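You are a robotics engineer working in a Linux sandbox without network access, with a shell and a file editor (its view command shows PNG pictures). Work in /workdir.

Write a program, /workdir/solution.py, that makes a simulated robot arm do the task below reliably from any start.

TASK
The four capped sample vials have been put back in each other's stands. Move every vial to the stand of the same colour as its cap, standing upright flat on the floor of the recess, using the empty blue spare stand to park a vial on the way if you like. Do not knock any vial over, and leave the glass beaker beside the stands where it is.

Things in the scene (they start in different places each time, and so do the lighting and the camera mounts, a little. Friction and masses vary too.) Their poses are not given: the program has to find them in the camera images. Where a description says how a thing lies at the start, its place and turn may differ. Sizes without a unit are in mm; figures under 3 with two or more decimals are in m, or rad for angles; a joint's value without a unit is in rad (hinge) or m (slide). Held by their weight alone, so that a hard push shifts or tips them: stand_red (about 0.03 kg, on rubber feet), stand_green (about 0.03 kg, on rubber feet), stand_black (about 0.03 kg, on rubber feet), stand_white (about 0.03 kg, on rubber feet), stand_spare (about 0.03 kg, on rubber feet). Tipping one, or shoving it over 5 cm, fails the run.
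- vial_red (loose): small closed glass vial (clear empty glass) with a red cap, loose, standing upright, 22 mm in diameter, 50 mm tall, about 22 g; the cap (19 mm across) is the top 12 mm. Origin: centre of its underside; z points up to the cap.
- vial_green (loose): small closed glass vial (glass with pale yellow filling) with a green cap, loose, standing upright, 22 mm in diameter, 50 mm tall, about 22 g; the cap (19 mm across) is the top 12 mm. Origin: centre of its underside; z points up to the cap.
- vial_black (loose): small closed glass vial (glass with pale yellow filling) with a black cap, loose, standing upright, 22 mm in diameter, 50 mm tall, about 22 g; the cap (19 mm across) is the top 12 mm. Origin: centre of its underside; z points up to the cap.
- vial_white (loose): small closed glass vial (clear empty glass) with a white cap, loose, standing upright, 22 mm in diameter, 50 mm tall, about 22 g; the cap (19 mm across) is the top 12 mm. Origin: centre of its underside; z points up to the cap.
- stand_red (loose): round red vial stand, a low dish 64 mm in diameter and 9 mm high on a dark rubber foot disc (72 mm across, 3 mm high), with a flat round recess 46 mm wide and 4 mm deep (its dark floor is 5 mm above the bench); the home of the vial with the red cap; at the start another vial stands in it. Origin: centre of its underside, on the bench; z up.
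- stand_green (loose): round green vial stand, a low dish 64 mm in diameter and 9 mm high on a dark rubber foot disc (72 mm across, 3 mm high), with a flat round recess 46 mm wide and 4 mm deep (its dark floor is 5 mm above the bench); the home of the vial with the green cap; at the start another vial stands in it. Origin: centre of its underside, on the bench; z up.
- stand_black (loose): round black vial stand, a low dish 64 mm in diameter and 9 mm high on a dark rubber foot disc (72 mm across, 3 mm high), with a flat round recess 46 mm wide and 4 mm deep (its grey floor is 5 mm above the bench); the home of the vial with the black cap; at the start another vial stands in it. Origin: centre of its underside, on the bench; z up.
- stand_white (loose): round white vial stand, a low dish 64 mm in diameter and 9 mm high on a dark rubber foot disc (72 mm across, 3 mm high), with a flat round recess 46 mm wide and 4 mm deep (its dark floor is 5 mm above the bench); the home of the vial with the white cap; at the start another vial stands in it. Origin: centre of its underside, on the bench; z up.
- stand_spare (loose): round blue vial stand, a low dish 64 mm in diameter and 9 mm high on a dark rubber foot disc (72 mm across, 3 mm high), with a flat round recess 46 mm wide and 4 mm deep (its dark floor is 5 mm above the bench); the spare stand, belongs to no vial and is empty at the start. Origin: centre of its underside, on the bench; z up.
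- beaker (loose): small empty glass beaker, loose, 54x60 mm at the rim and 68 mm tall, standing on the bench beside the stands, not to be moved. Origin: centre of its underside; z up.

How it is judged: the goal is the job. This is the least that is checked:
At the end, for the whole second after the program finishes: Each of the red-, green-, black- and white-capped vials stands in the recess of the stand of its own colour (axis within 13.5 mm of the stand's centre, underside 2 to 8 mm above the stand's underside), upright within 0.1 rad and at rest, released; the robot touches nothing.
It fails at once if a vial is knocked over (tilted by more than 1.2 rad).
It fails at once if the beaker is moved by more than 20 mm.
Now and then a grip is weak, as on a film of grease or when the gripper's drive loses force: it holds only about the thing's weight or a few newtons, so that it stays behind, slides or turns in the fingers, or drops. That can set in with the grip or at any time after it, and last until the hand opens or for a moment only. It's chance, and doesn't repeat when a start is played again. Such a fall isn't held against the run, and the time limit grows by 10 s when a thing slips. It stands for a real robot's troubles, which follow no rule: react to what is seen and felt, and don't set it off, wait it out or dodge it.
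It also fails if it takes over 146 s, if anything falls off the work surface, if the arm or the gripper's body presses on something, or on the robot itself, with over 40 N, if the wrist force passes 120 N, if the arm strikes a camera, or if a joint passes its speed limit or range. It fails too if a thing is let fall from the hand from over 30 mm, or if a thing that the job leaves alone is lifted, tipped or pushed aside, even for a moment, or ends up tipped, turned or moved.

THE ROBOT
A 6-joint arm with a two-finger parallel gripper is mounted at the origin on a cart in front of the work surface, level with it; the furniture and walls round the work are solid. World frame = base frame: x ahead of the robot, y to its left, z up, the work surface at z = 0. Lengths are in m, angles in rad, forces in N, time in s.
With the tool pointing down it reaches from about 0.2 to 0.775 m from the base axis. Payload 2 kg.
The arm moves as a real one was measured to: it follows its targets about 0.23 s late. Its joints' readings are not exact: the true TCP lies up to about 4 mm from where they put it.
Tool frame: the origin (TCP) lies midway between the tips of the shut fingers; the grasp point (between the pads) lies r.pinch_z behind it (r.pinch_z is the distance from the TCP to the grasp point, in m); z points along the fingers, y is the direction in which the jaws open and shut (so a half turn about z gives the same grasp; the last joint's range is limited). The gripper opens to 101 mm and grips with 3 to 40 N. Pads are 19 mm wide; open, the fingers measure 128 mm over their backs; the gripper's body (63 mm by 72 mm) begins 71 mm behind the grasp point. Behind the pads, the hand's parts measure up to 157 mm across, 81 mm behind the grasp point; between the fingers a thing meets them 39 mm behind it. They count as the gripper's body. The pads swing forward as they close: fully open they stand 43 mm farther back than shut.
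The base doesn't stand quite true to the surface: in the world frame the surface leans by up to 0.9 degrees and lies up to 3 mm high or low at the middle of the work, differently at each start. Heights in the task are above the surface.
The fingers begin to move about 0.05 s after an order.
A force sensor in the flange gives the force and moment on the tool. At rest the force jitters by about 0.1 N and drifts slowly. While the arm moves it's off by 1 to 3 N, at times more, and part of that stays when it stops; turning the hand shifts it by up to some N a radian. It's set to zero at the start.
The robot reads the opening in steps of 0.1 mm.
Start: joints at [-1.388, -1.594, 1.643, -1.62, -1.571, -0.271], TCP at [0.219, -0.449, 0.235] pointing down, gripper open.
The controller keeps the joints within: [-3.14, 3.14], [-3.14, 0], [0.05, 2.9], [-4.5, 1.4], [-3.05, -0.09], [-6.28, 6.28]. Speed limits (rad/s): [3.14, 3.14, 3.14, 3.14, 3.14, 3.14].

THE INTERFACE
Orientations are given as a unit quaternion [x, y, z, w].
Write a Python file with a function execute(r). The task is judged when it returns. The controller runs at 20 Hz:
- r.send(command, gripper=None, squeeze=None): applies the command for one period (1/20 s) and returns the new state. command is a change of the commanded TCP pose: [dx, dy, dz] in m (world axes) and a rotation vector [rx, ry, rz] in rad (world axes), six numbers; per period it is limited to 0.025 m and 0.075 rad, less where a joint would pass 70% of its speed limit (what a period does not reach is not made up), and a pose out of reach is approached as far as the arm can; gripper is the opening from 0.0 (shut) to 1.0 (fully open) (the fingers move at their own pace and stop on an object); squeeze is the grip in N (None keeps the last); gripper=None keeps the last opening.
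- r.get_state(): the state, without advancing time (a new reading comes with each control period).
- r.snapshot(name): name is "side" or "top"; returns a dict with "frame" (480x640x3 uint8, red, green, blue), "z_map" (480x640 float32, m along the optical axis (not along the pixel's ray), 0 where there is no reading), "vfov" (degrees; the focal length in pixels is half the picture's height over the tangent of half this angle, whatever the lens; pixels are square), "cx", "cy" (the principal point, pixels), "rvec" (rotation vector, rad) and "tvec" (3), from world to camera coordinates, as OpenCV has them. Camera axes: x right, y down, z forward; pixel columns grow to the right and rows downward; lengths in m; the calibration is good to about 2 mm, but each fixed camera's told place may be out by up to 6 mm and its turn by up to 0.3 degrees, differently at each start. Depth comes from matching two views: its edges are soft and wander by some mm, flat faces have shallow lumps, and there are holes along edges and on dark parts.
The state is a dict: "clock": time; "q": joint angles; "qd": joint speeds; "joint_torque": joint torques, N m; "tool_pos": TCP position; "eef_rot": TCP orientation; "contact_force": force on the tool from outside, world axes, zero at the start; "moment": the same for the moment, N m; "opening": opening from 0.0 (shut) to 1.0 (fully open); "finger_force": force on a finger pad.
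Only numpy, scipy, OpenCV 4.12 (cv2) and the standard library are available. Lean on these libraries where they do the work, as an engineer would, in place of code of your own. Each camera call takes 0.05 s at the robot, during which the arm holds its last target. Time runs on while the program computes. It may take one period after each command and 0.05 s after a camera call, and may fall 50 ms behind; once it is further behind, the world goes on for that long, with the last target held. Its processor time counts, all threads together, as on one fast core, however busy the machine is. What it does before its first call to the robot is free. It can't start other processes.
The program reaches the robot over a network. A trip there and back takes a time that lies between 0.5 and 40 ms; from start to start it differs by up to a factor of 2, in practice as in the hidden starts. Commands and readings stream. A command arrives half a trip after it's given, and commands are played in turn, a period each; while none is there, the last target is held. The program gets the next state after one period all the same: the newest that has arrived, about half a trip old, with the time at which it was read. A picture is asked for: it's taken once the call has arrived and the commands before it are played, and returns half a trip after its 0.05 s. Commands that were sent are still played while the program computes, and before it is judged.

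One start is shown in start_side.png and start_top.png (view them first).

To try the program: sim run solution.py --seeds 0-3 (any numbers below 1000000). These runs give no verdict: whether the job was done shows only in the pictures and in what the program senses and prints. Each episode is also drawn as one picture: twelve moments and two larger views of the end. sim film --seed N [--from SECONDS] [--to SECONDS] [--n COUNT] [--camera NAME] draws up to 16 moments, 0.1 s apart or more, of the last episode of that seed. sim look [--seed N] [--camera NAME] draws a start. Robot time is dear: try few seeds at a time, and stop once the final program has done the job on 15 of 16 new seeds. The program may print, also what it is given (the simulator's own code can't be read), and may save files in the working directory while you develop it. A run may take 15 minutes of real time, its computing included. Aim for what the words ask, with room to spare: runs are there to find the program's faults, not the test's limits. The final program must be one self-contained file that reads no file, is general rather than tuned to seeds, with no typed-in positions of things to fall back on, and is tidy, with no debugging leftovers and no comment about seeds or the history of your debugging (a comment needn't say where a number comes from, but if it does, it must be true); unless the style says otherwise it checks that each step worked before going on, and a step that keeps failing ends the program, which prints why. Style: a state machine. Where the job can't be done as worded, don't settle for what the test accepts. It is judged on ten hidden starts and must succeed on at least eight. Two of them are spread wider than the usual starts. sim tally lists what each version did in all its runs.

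View /workdir/start_side.png

View /workdir/start_top.png

```bash
cd /workdir; ls -la; sim --help; sim run --help; sim look --help; nproc; python3 -V
```

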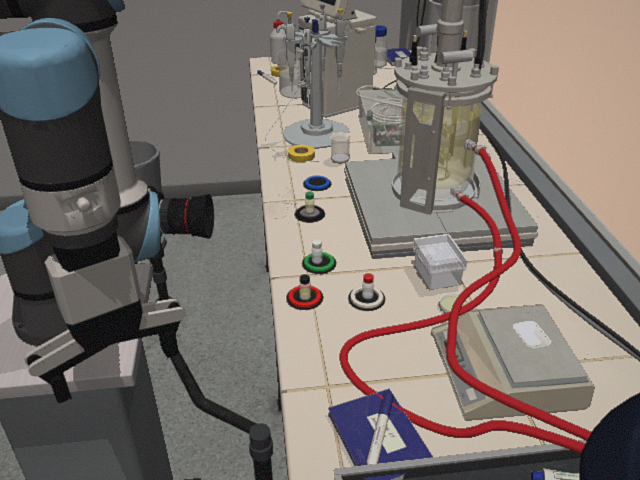

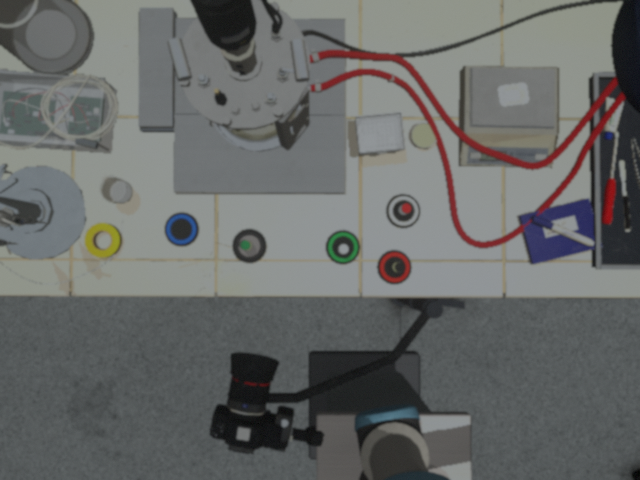

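```text
total 892
drwxr-xr-x  3 agent agent   4096 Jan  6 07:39 .
drwxr-xr-x 23 root  root    4096 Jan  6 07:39 ..
drwxr-xr-x  2 agent agent   4096 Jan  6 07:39 pics
-rw-r--r--  1 agent agent 526966 Jan  1  1970 start_side.png
-rw-r--r--  1 agent agent 368998 Jan  1  1970 start_top.png
usage: sim [-h] {run,look,film,tally} ...

positional arguments:
  {run,look,film,tally}

options:
  -h, --help            show this help message and exit
usage: sim run [-h] [--seeds SEEDS] [--film] program

positional arguments:
  program

options:
  -h, --help     show this help message and exit
  --seeds SEEDS
  --film
usage: sim look [-h] [--seed SEED] [--camera CAMERA]

options:
  -h, --help       show this help message and exit
  --seed SEED
  --camera CAMERA
4
Python 3.13.15
```

```bash
cd /workdir; mkdir -p data; cat > cap.py <<'E'
import numpy as np, pickle, time, os
def execute(r):
    d={n:r.snapshot(n) for n in ("top","side")}
    d['top2']=r.snapshot('top'); d['side2']=r.snapshot('side')
    d['s']=r.get_state(); d['pinch']=r.pinch_z
    print(d['s'], r.pinch_z, [a for a in dir(r) if not a.startswith('_')])
    for n in ("top","side"): print({k:v for k,v in d[n].items() if k not in('frame','z_map')})
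    pickle.dump(d,open('data/c_%d.pkl'%(time.time()*1000),'wb'))
E
time sim run cap.py --seeds 0-3; ls data pics; sim tally
```

```text
seed 0: ran (1.59 s)
  peaks (forces smoothed over 0.04 s; joint_speed as a share of its limit): {'wrist_N': 0.03, 'joint_speed': 0.0}
  printed:
    {'clock': 0.2833, 'q': array([-1.388304, -1.5939  ,  1.6434  , -1.6203  , -1.5708  , -0.271296]), 'qd': array([-0.0002086 , -0.00041202, -0.00042011, -0.00023272, -0.00032527,
           -0.00019428]), 'joint_torque': array([ -0.12546595, -20.93598662, -22.55329191,  -2.51851734,
            -0.03651257,  -0.04365144]), 'tool_pos': array([ 0.21919361, -0.4493857 ,  0.23499387]), 'eef_rot': array([ 8.48048817e-01, -5.29918110e-01, -1.15289141e-07,  2.59478829e-06]), 'contact_force': array([ 0.07216149, -0.2500184 ,  0.09497187]), 'moment': array([ 0.00421755, -0.00295005,  0.01142372]), 'finger_force': 0.0, 'opening': 1.0003174603174603} 0.015 ['Unreachable', 'get_state', 'pinch_z', 'send', 'snapshot']
    {'vfov': 40.33550592462144, 'cx': 316.9530310185826, 'cy': 232.08022453564638, 'rvec': array([ 2.1942838 , -2.18878404,  0.04976975]), 'tvec': array([0.17658101, 0.53979282, 1.32747605])}
    {'vfov': 41.72538102086679, 'cx': 324.67603950024545, 'cy': 236.66442723916362, 'rvec': array([ 2.14763504, -0.16654265,  0.05996023]), 'tvec': array([-0.49089147,  0.16842834,  1.14957377])}
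seed 1: ran (1.57 s)
  peaks (forces smoothed over 0.04 s; joint_speed as a share of its limit): {'wrist_N': 0.03, 'joint_speed': 0.0}
  printed:
    {'clock': 0.2667, 'q': array([-1.388304, -1.5939  ,  1.6434  , -1.6203  , -1.5708  , -0.271296]), 'qd': array([-3.09993733e-05,  1.64050299e-03, -3.88103245e-04, -5.23888292e-05,
           -3.71038526e-04, -3.74187173e-04]), 'joint_torque': array([ 2.70396079e-01, -2.12470865e+01, -2.24833193e+01, -2.29617635e+00,
            4.20825899e-03,  7.38594584e-02]), 'tool_pos': array([ 0.21919361, -0.4493857 ,  0.23499387]), 'eef_rot': array([ 8.48048817e-01, -5.29918110e-01, -1.15289141e-07,  2.59478829e-06]), 'contact_force': array([-0.08202055,  0.07792673, -0.00762481]), 'moment': array([ 0.0065983 , -0.00384334,  0.01161576]), 'finger_force': 0.0, 'opening': 1.0003174603174603} 0.015 ['Unreachable', 'get_state', 'pinch_z', 'send', 'snapshot']
    {'vfov': 40.33550592462144, 'cx': 316.9530310185826, 'cy': 232.08022453564638, 'rvec': array([ 2.19581139, -2.23832925,  0.02535989]), 'tvec': array([0.17003092, 0.50308976, 1.34179506])}
    {'vfov': 41.72538102086679, 'cx': 324.67603950024545, 'cy': 236.66442723916362, 'rvec': array([ 2.19182961, -0.1482721 ,  0.04563668]), 'tvec': array([-0.49865352,  0.14833421,  1.17003162])}
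seed 2: ran (1.6 s)
  peaks (forces smoothed over 0.04 s; joint_speed as a share of its limit): {'wrist_N': 0.01, 'joint_speed': 0.0}
  printed:
    {'clock': 0.2917, 'q': array([-1.388304, -1.5939  ,  1.6434  , -1.6203  , -1.5708  , -0.271296]), 'qd': array([-0.00015269, -0.00091371, -0.00023555, -0.000749  , -0.00015043,
           -0.00086351]), 'joint_torque': array([-1.82542591e-01, -2.08792160e+01, -2.25482722e+01, -2.35979610e+00,
           -9.07737746e-04, -9.44089298e-03]), 'tool_pos': array([ 0.21919361, -0.4493857 ,  0.23499387]), 'eef_rot': array([ 8.48048817e-01, -5.29918110e-01, -1.15289141e-07,  2.59478829e-06]), 'contact_force': array([0.13284521, 0.2067973 , 0.18357914]), 'moment': array([ 0.00110822,  0.00385652, -0.0130423 ]), 'finger_force': 0.0, 'opening': 1.0003174603174603} 0.015 ['Unreachable', 'get_state', 'pinch_z', 'send', 'snapshot']
    {'vfov': 40.33550592462144, 'cx': 316.9530310185826, 'cy': 232.08022453564638, 'rvec': array([ 2.15499205, -2.22020448,  0.04234286]), 'tvec': array([0.18092494, 0.51818427, 1.34791905])}
    {'vfov': 41.72538102086679, 'cx': 324.67603950024545, 'cy': 236.66442723916362, 'rvec': array([ 2.13962976, -0.15007657,  0.06397365]), 'tvec': array([-0.50903744,  0.1838625 ,  1.15591987])}
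seed 3: ran (1.57 s)
  peaks (forces smoothed over 0.04 s; joint_speed as a share of its limit): {'wrist_N': 0.02, 'joint_speed': 0.0}
  printed:
    {'clock': 0.2583, 'q': array([-1.388304, -1.5939  ,  1.6434  , -1.6203  , -1.5708  , -0.271296]), 'qd': array([ 0.00031193,  0.00085407,  0.00062457,  0.00153831, -0.00050707,
           -0.00134007]), 'joint_torque': array([ -0.29038785, -21.16308491, -22.52294479,  -2.39803773,
            -0.02627623,   0.04290003]), 'tool_pos': array([ 0.21919361, -0.4493857 ,  0.23499387]), 'eef_rot': array([ 8.48048817e-01, -5.29918110e-01, -1.15289141e-07,  2.59478829e-06]), 'contact_force': array([ 0.03640719,  0.05853548, -0.07777419]), 'moment': array([-0.0040202 , -0.00766586,  0.009733  ]), 'finger_force': 0.0, 'opening': 1.0003174603174603} 0.015 ['Unreachable', 'get_state', 'pinch_z', 'send', 'snapshot']
    {'vfov': 40.33550592462144, 'cx': 316.9530310185826, 'cy': 232.08022453564638, 'rvec': array([ 2.17835972, -2.20605925,  0.04786612]), 'tvec': array([0.17104678, 0.51645256, 1.34251251])}
    {'vfov': 41.72538102086679, 'cx': 324.67603950024545, 'cy': 236.66442723916362, 'rvec': array([ 2.16463881, -0.11409843,  0.11360383]), 'tvec': array([-0.50916684,  0.13415098,  1.14977127])}
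4 run
data:
c_1799221233146.pkl
c_1799221233257.pkl
c_1799221233293.pkl
c_1799221233303.pkl

pics:
version 1, cap.py: 4 runs, on seeds 0-3; peak wrist force 0 N, highest fall 0 mm, largest shift of a thing to be left alone 0 mm
The program as it stands hasn't run.

real	0m8.764s
user	0m0.027s
sys	0m0.000s
```

```bash
cd /workdir; cat > v.py <<'E'
import pickle,glob,cv2,numpy as np
fs=sorted(glob.glob('data/c_*.pkl'))
D=[pickle.load(open(f,'rb')) for f in fs]
for n in('top','side'):
    ims=[d[n]['frame'][:,:,::-1] for d in D]
    cv2.imwrite(n+'.png',np.vstack([np.hstack(ims[:2]),np.hstack(ims[2:4])]))
def cloud(s):
    f=240/np.tan(np.radians(s['vfov'])/2);R=cv2.Rodrigues(s['rvec'])[0]
    v,u=np.mgrid[:480,:640];z=s['z_map']
    P=np.dstack([(u-s['cx'])/f*z,(v-s['cy'])/f*z,z])
    return (P-s['tvec'])@R
for d in D:
    for n in('top','side'):
        R=cv2.Rodrigues(d[n]['rvec'])[0];print(n,-R.T@d[n]['tvec'],R[2])
d=D[0];out=[]
for n in('top','side'):
    P=cloud(d[n]);h=P[...,2]
    a=cv2.applyColorMap(np.clip((h+.01)/.08*255,0,255).astype('u1'),cv2.COLORMAP_TURBO);a[d[n]['z_map']==0]=0
    b=cv2.applyColorMap(np.clip((h+.01)/.7*255,0,255).astype('u1'),cv2.COLORMAP_TURBO);b[d[n]['z_map']==0]=0
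    out.append(np.hstack([a,b]))
cv2.imwrite('h.png',np.vstack(out))
E
python3 v.py; ls -R pics; ls
```

View /workdir/top.png

View /workdir/side.png

View /workdir/h.png

```text
top [0.44970353 0.15531934 1.36819689] [ 0.05077915  0.00677491 -0.99868693]
side [ 0.36621761 -0.93010522  0.77460331] [ 0.12504455  0.81885782 -0.56021043]
top [0.4512195  0.14733836 1.37580046] [ 0.05292252  0.01325326 -0.99851067]
side [ 0.39879941 -0.93241349  0.77500928] [ 0.10458409  0.83352047 -0.54249959]
top [0.4853226  0.17029329 1.34829002] [ 0.0155635  -0.00739011 -0.99985157]
side [ 0.4056433  -0.91857988  0.79454194] [ 0.08752759  0.80583004 -0.58564227]
top [0.46915541 0.16856345 1.35507541] [ 0.05229625  0.00698224 -0.99860721]
side [ 0.37839786 -0.93062921  0.76263144] [ 0.10749431  0.8280419  -0.55026501]
pics:
cap.py
data
h.png
pics
side.png
start_side.png
start_top.png
top.png
v.py
```

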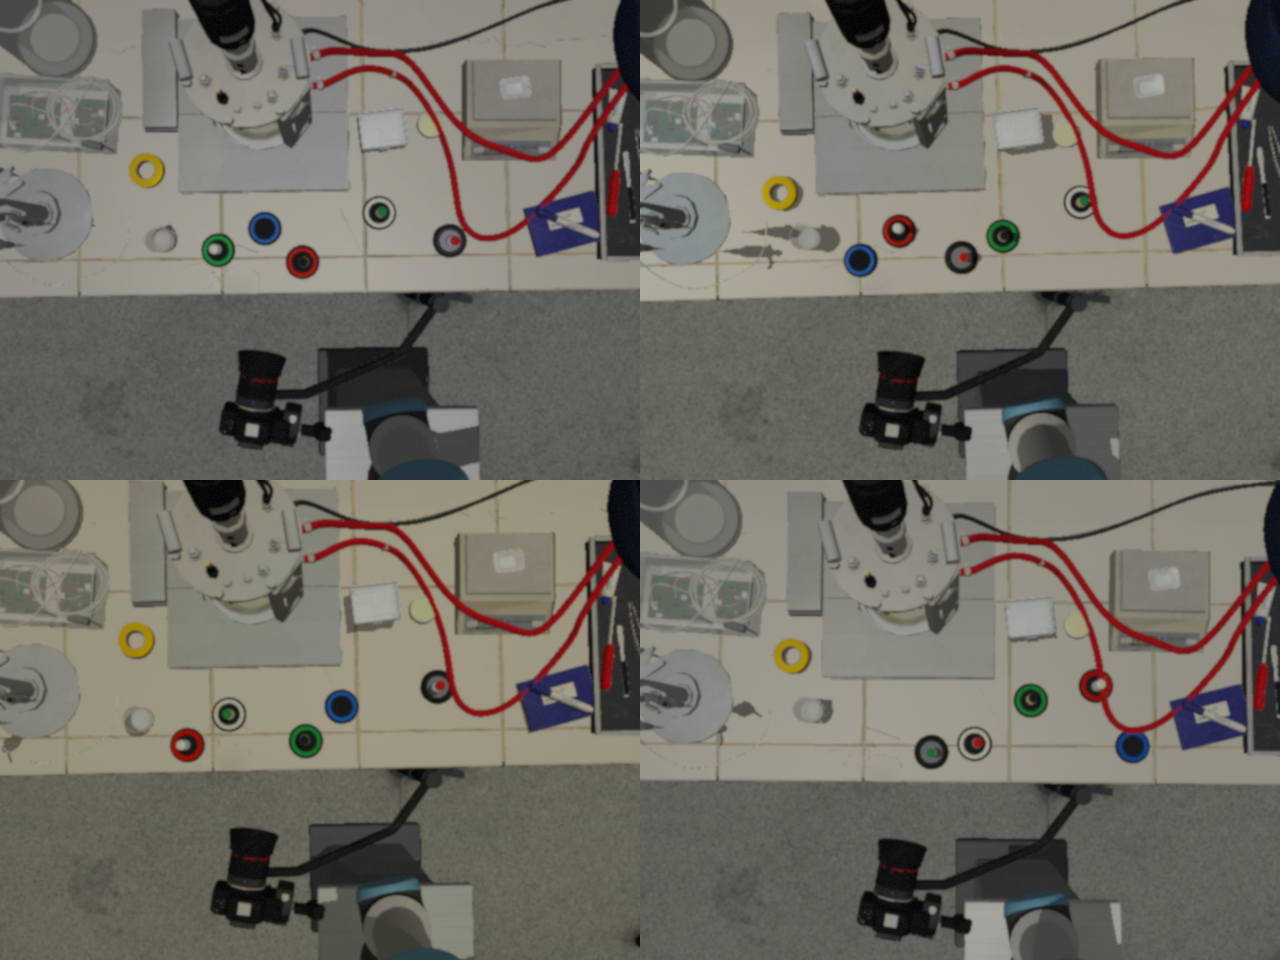

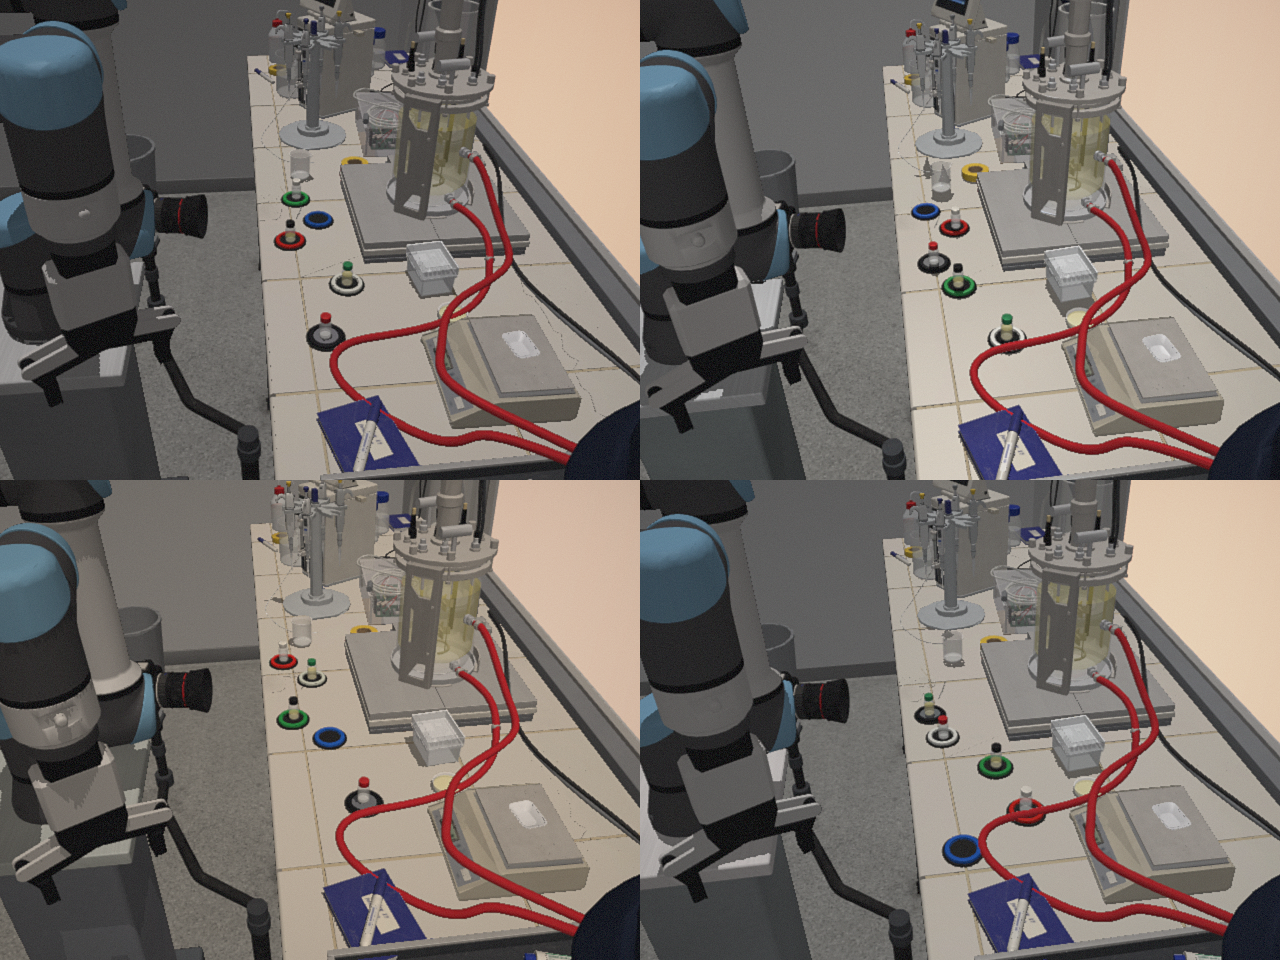

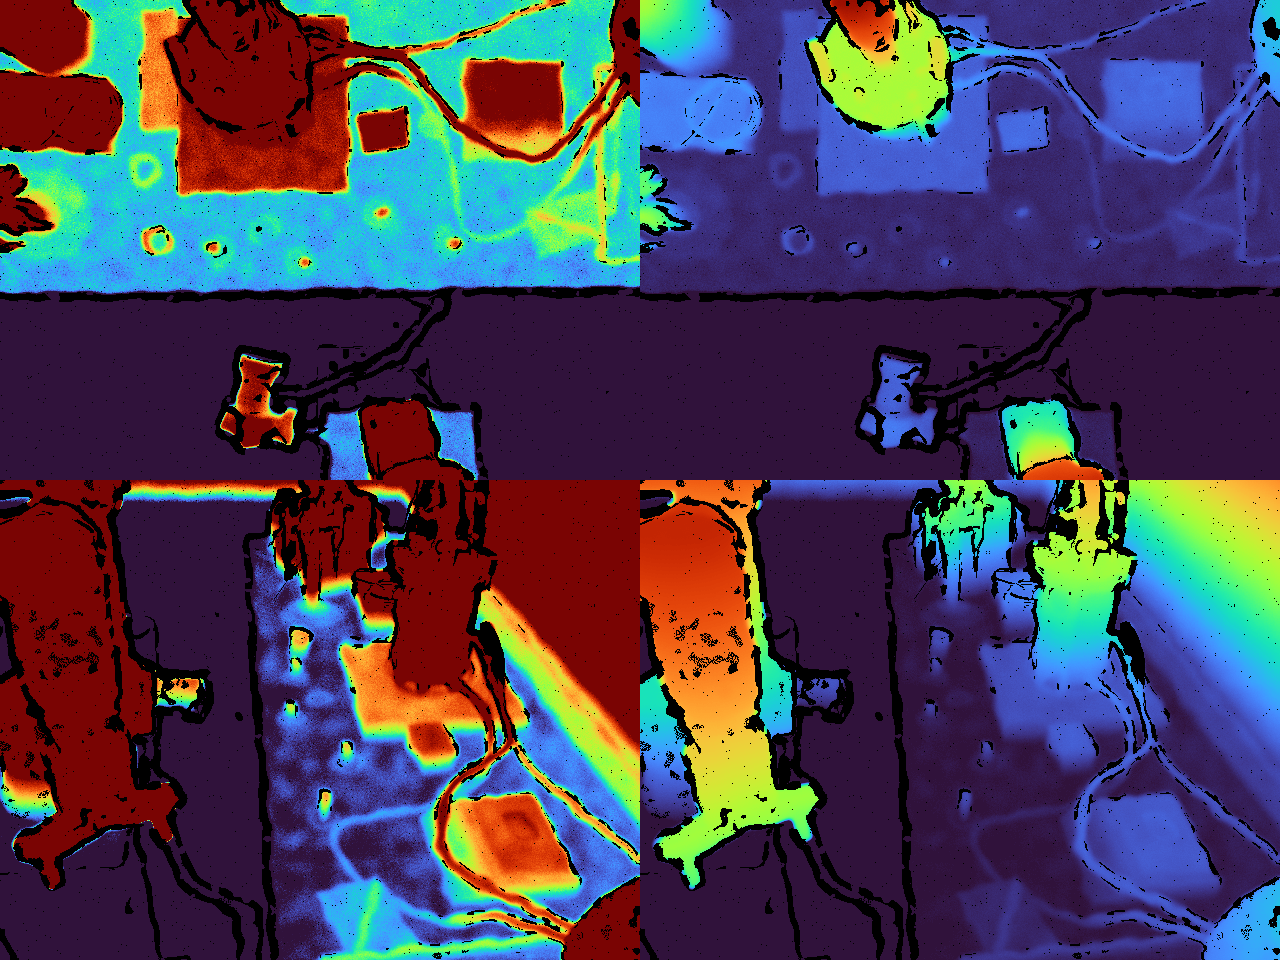

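```bash
cd /workdir; cat >> v.py <<'E'
ims=[cv2.resize(d['top']['frame'][185:290,130:520,::-1],None,fx=4,fy=4,interpolation=cv2.INTER_CUBIC) for d in D]
cv2.imwrite('tz.png',np.vstack(ims))
ims=[cv2.resize(d['side']['frame'][140:400,250:410,::-1],None,fx=3,fy=3,interpolation=cv2.INTER_CUBIC) for d in D]
cv2.imwrite('sz.png',np.hstack(ims))
for d in D:
  for n in('top','side','top2','side2'):
    P=cloud(d[n]).reshape(-1,3);m=(P[:,0]>.38)&(P[:,0]<.54)&(P[:,1]>-.25)&(P[:,1]<.5)&(abs(P[:,2])<.03)
    Q=P[m];A=np.c_[Q[:,0]-.46,Q[:,1]-.1,np.ones(len(Q))];k=np.ones(len(Q),bool)
    for i in range(5):
        c=np.linalg.lstsq(A[k],Q[k,2],rcond=None)[0];e=A@c-Q[:,2];k=abs(e)<2*e[k].std()
    print(n,np.round(c*1000,1),round(e[k].std()*1000,1))
  print('noise',(d['top']['frame'].astype(float)-d['top2']['frame']).std(),(d['side']['frame'].astype(float)-d['side2']['frame']).std())
E
python3 v.py
```

View /workdir/tz.png

View /workdir/sz.png

```text
top [0.44970353 0.15531934 1.36819689] [ 0.05077915  0.00677491 -0.99868693]
side [ 0.36621761 -0.93010522  0.77460331] [ 0.12504455  0.81885782 -0.56021043]
top [0.4512195  0.14733836 1.37580046] [ 0.05292252  0.01325326 -0.99851067]
side [ 0.39879941 -0.93241349  0.77500928] [ 0.10458409  0.83352047 -0.54249959]
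top [0.4853226  0.17029329 1.34829002] [ 0.0155635  -0.00739011 -0.99985157]
side [ 0.4056433  -0.91857988  0.79454194] [ 0.08752759  0.80583004 -0.58564227]
top [0.46915541 0.16856345 1.35507541] [ 0.05229625  0.00698224 -0.99860721]
side [ 0.37839786 -0.93062921  0.76263144] [ 0.10749431  0.8280419  -0.55026501]
top [30.8  1.1  9.3] 3.0
side [24.2  3.9 -7.5] 2.7
top2 [22.1  3.6  8.9] 3.1
side2 [36.6  0.7 -8.2] 2.5
noise 1.3521371580383543 3.326384743513101
top [33.  14.5  5.5] 3.1
side [ 5.  17.7  1.7] 2.2
top2 [18.3 13.7  6. ] 3.2
side2 [29.8 18.6  1.6] 2.4
noise 1.3282779700892362 3.134044152720241
top [ 2.3  5.2 -2.5] 3.1
side [-1.1  3.5 -4. ] 2.2
top2 [ 4.7  3.2 -2.5] 3.1
side2 [ 3.4  3.3 -4. ] 2.3
noise 1.3636369228054916 3.1605045393235347
top [7.2 8.9 6.8] 3.0
side [ 7.5  8.5 -2.9] 2.6
top2 [0.1 9.7 6.6] 2.9
side2 [-13.9   6.8  -3.2] 2.7
noise 1.3194089489714345 3.212898026535439
```

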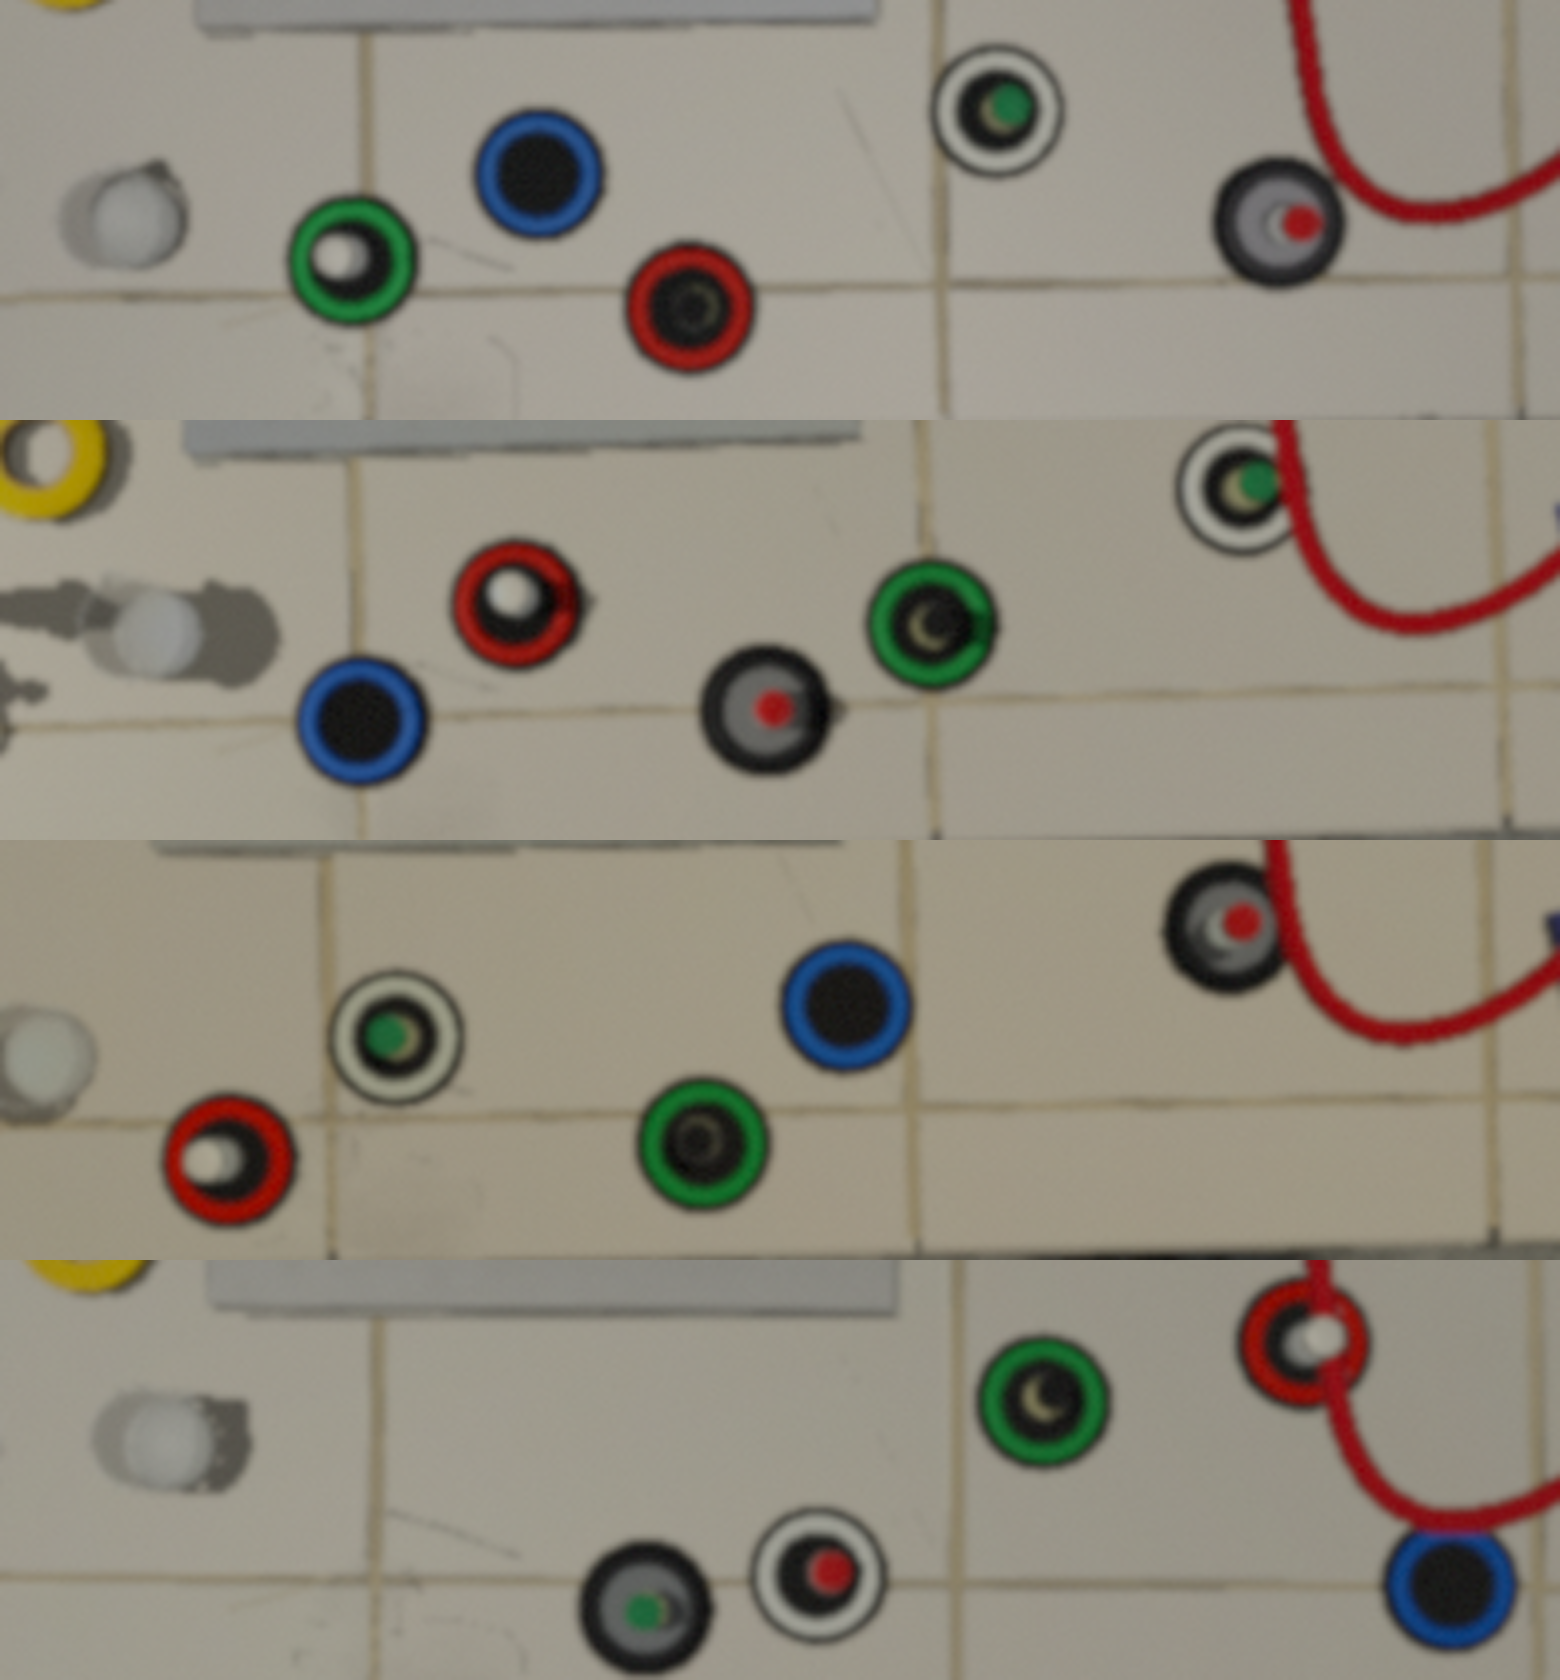

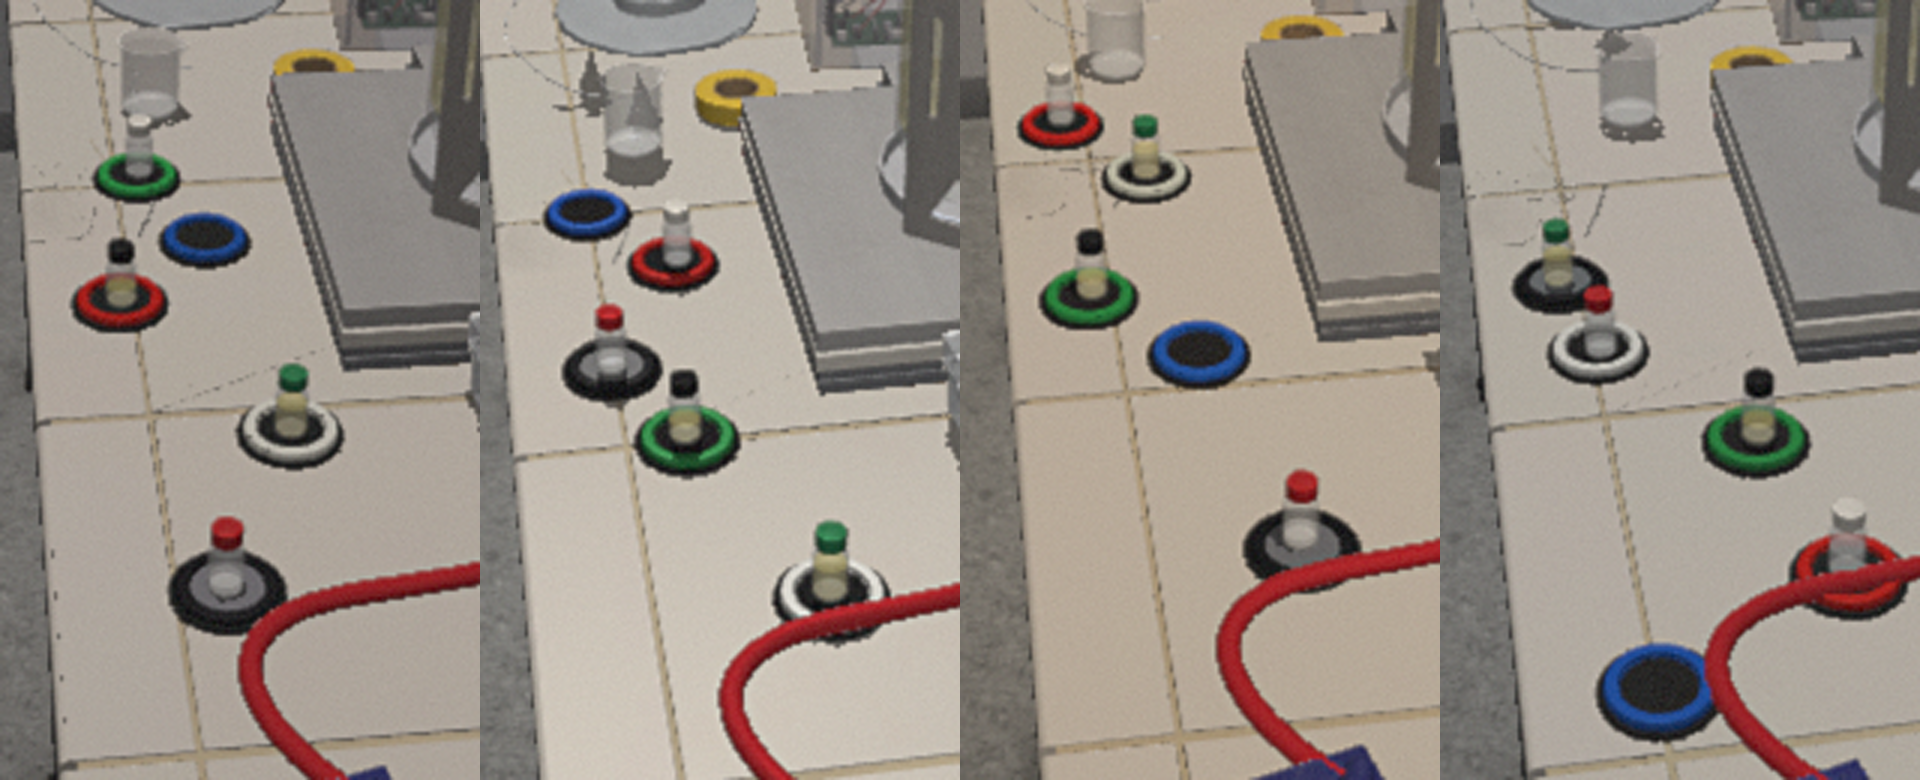

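```bash
cd /workdir; cat > probe.py <<'E'
import numpy as np, pickle, time
from scipy.spatial.transform import Rotation as Ro
def down(yaw,tilt=0): # jaw axis at angle yaw
    y=np.array([np.cos(yaw),np.sin(yaw),0]);z=np.array([0,0,-1.])
    return Ro.from_rotvec([0,-tilt,0])*Ro.from_matrix(np.c_[np.cross(y,z),y,z])
def execute(r):
    log=[];shots=[]
    s=r.get_state();C=[s['tool_pos'].copy(),Ro.from_quat(s['eef_rot'])]
    def send(d,**k):
        s=r.send(d,**k);C[0]=C[0]+d[:3];C[1]=Ro.from_rotvec(d[3:])*C[1];log.append((C[0].copy(),s));return s
    def move(p,R,v=.25,**k):
        d=np.r_[np.array(p)-C[0],(R*C[1].inv()).as_rotvec()]
        n=int(max(np.linalg.norm(d[:3])/v,np.linalg.norm(d[3:])/.8,.3)*20*1.5)+1
        t=np.linspace(0,1,n+1);w=np.diff(3*t*t-2*t**3)
        for a in w: send(d*a,**k)
        for i in range(12): s=send(np.zeros(6))
        print('err',np.round((s['tool_pos']-p)*1000,2),s['contact_force'].round(2),s['opening'],s['q'].round(2))
    def shot(n): shots.append((n,r.get_state(),r.snapshot('top'),r.snapshot('side')))
    shot('start')
    move([.44,.04,.12],down(np.pi),gripper=0.);shot('a')
    move([.44,.04,.03],down(np.pi));shot('b')
    f0=r.get_state()['contact_force'][2]
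    move([.44,.04,.012],down(np.pi))
    f0=r.get_state()['contact_force'][2]
    for i in range(100):
        s=send(np.array([0,0,-.0003,0,0,0]))
        if s['contact_force'][2]-f0>3:break
    for i in range(8): send(np.zeros(6))
    print('touch',[(round(c[2]*1000,2),round(s['tool_pos'][2]*1000,2),round(s['contact_force'][2],1)) for c,s in log[-25:]])
    shot('touch')
    move([.44,.04,.09],down(np.pi))
    move([.44,.04,.09],down(np.pi*1.5));shot('c')
    move([.44,.04,.09],down(np.pi*1.5,.55));shot('d')
    move([.44,.04,.09],down(np.pi,.55));shot('e')
    move([.44,.04,.09],down(np.pi),gripper=.5);shot('f')
    move([.3,-.2,.15],down(np.pi),gripper=.5);shot('g')
    pickle.dump((log,shots),open('data/probe.pkl','wb'))
E
sim run probe.py --seeds 0; ls pics
```

```text
seed 0: ran (24.99 s)
  peaks (forces smoothed over 0.04 s; joint_speed as a share of its limit): {'wrist_N': 53.4, 'joint_speed': 0.3}
  printed:
    err [-0.03 -0.08  0.02] [ 1.55 -0.97  0.01] -0.0 [-0.22 -1.68  2.03 -1.91 -1.57  1.35]
    err [ 0.01 -0.    0.3 ] [ 1.92 -1.03  0.28] -0.0 [-0.22 -1.57  2.18 -2.18 -1.57  1.35]
    err [-0.01  0.    0.06] [ 2.27 -0.72  0.35] -0.0 [-0.22 -1.54  2.21 -2.24 -1.57  1.35]
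    touch [(np.float64(5.4), np.float64(6.88), np.float64(0.3)), (np.float64(5.1), np.float64(6.58), np.float64(0.3)), (np.float64(4.8), np.float64(6.28), np.float64(-0.3)), (np.float64(4.5), np.float64(5.98), np.float64(0.3)), (np.float64(4.2), np.float64(5.68), np.float64(0.5)), (np.float64(3.9), np.float64(5.38), np.float64(0.2)), (np.float64(3.6), np.float64(5.08), np.float64(-0.0)), (np.float64(3.3), np.float64(4.78), np.float64(0.1)), (np.float64(3.0), np.float64(4.48), np.float64(0.2)), (np.float64(2.7), np.float64(4.18), np.float64(-0.1)), (np.float64(2.4), np.float64(3.88), np.float64(0.3)), (np.float64(2.1), np.float64(3.58), np.float64(0.6)), (np.float64(1.8), np.float64(3.28), np.float64(0.2)), (np.float64(1.5), np.float64(2.98), np.float64(0.5)), (np.float64(1.2), np.float64(2.68), np.float64(0.6)), (np.float64(0.9), np.float64(2.38), np.float64(1.4)), (np.float64(0.6), np.float64(2.26), np.float64(14.6)), (np.float64(0.6), np.float64(2.2), np.float64(23.1)), (np.float64(0.6), np.float64(2.14), np.float64(31.2)), (np.float64(0.6), np.float64(2.1), np.float64(37.0)), (np.float64(0.6), np.float64(2.08), np.float64(41.3)), (np.float64(0.6), np.float64(2.07), np.float64(44.4)), (np.float64(0.6), np.float64(2.06), np.float64(45.9)), (np.float64(0.6), np.float64(2.05), np.float64(47.3)), (np.float64(0.6), np.float64(2.04), np.float64(47.9))]
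    err [ 0.03 -0.   -0.32] [ 2.14 -0.68 -0.52] -0.0 [-0.22 -1.65  2.08 -2.   -1.57  1.35]
    err [ 0. -0. -0.] [-5.24 -1.79 -0.13] -0.0 [-0.22 -1.65  2.08 -2.   -1.57 -0.22]
    err [ 0.01 -0.01 -0.01] [-4.22 -2.13 -2.13] -0.0 [-0.37 -1.99  2.61 -2.7  -1.38 -0.32]
    err [-0.    0.   -0.01] [ 2.26 -0.59  1.91] -0.0 [-0.37 -1.99  2.61 -2.7  -1.38  1.25]
    err [ 0.02 -0.   -0.01] [ 1.81 -0.63 -0.13] 0.5001587301587301 [-0.22 -1.65  2.08 -2.   -1.57  1.35]
    err [ 0.08  0.12 -0.03] [ 2.03 -0.03 -0.19] 0.5001587301587301 [-0.97 -1.93  2.13 -1.77 -1.57  0.6 ]
seed 0 drawn, picture: /workdir/pics/film_5_0.png
1 run
film_5_0.png
```

```bash
cd /workdir; cat > v2.py <<'E'
import pickle,cv2,numpy as np
log,shots=pickle.load(open('data/probe.pkl','rb'))
def proj(s,p):
    f=240/np.tan(np.radians(s['vfov'])/2);R=cv2.Rodrigues(s['rvec'])[0];q=R@p+s['tvec'];return q[:2]/q[2]*f+[s['cx'],s['cy']]
rows=[[],[]]
for n,st,t,sd in shots[1:8]:
  for k,s in enumerate((t,sd)):
    u=proj(s,st['tool_pos']);c=u.round().astype(int)
    im=cv2.resize(s['frame'][c[1]-60:c[1]+30,c[0]-45:c[0]+45,::-1],None,fx=5,fy=5,interpolation=cv2.INTER_CUBIC)
    cv2.circle(im,tuple(((u-c+[45,60]+.5)*5).astype(int)),3,(0,255,255),-1);cv2.putText(im,n,(5,20),0,.7,(0,0,255),2)
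    rows[k].append(im)
ims=rows[1]+rows[0][2:]
cv2.imwrite('a.png',np.vstack([np.hstack(ims[i:i+4]) for i in (0,4,8)]))
E
python3 v2.py
```

View /workdir/a.png

View /workdir/pics/film_5_0.png

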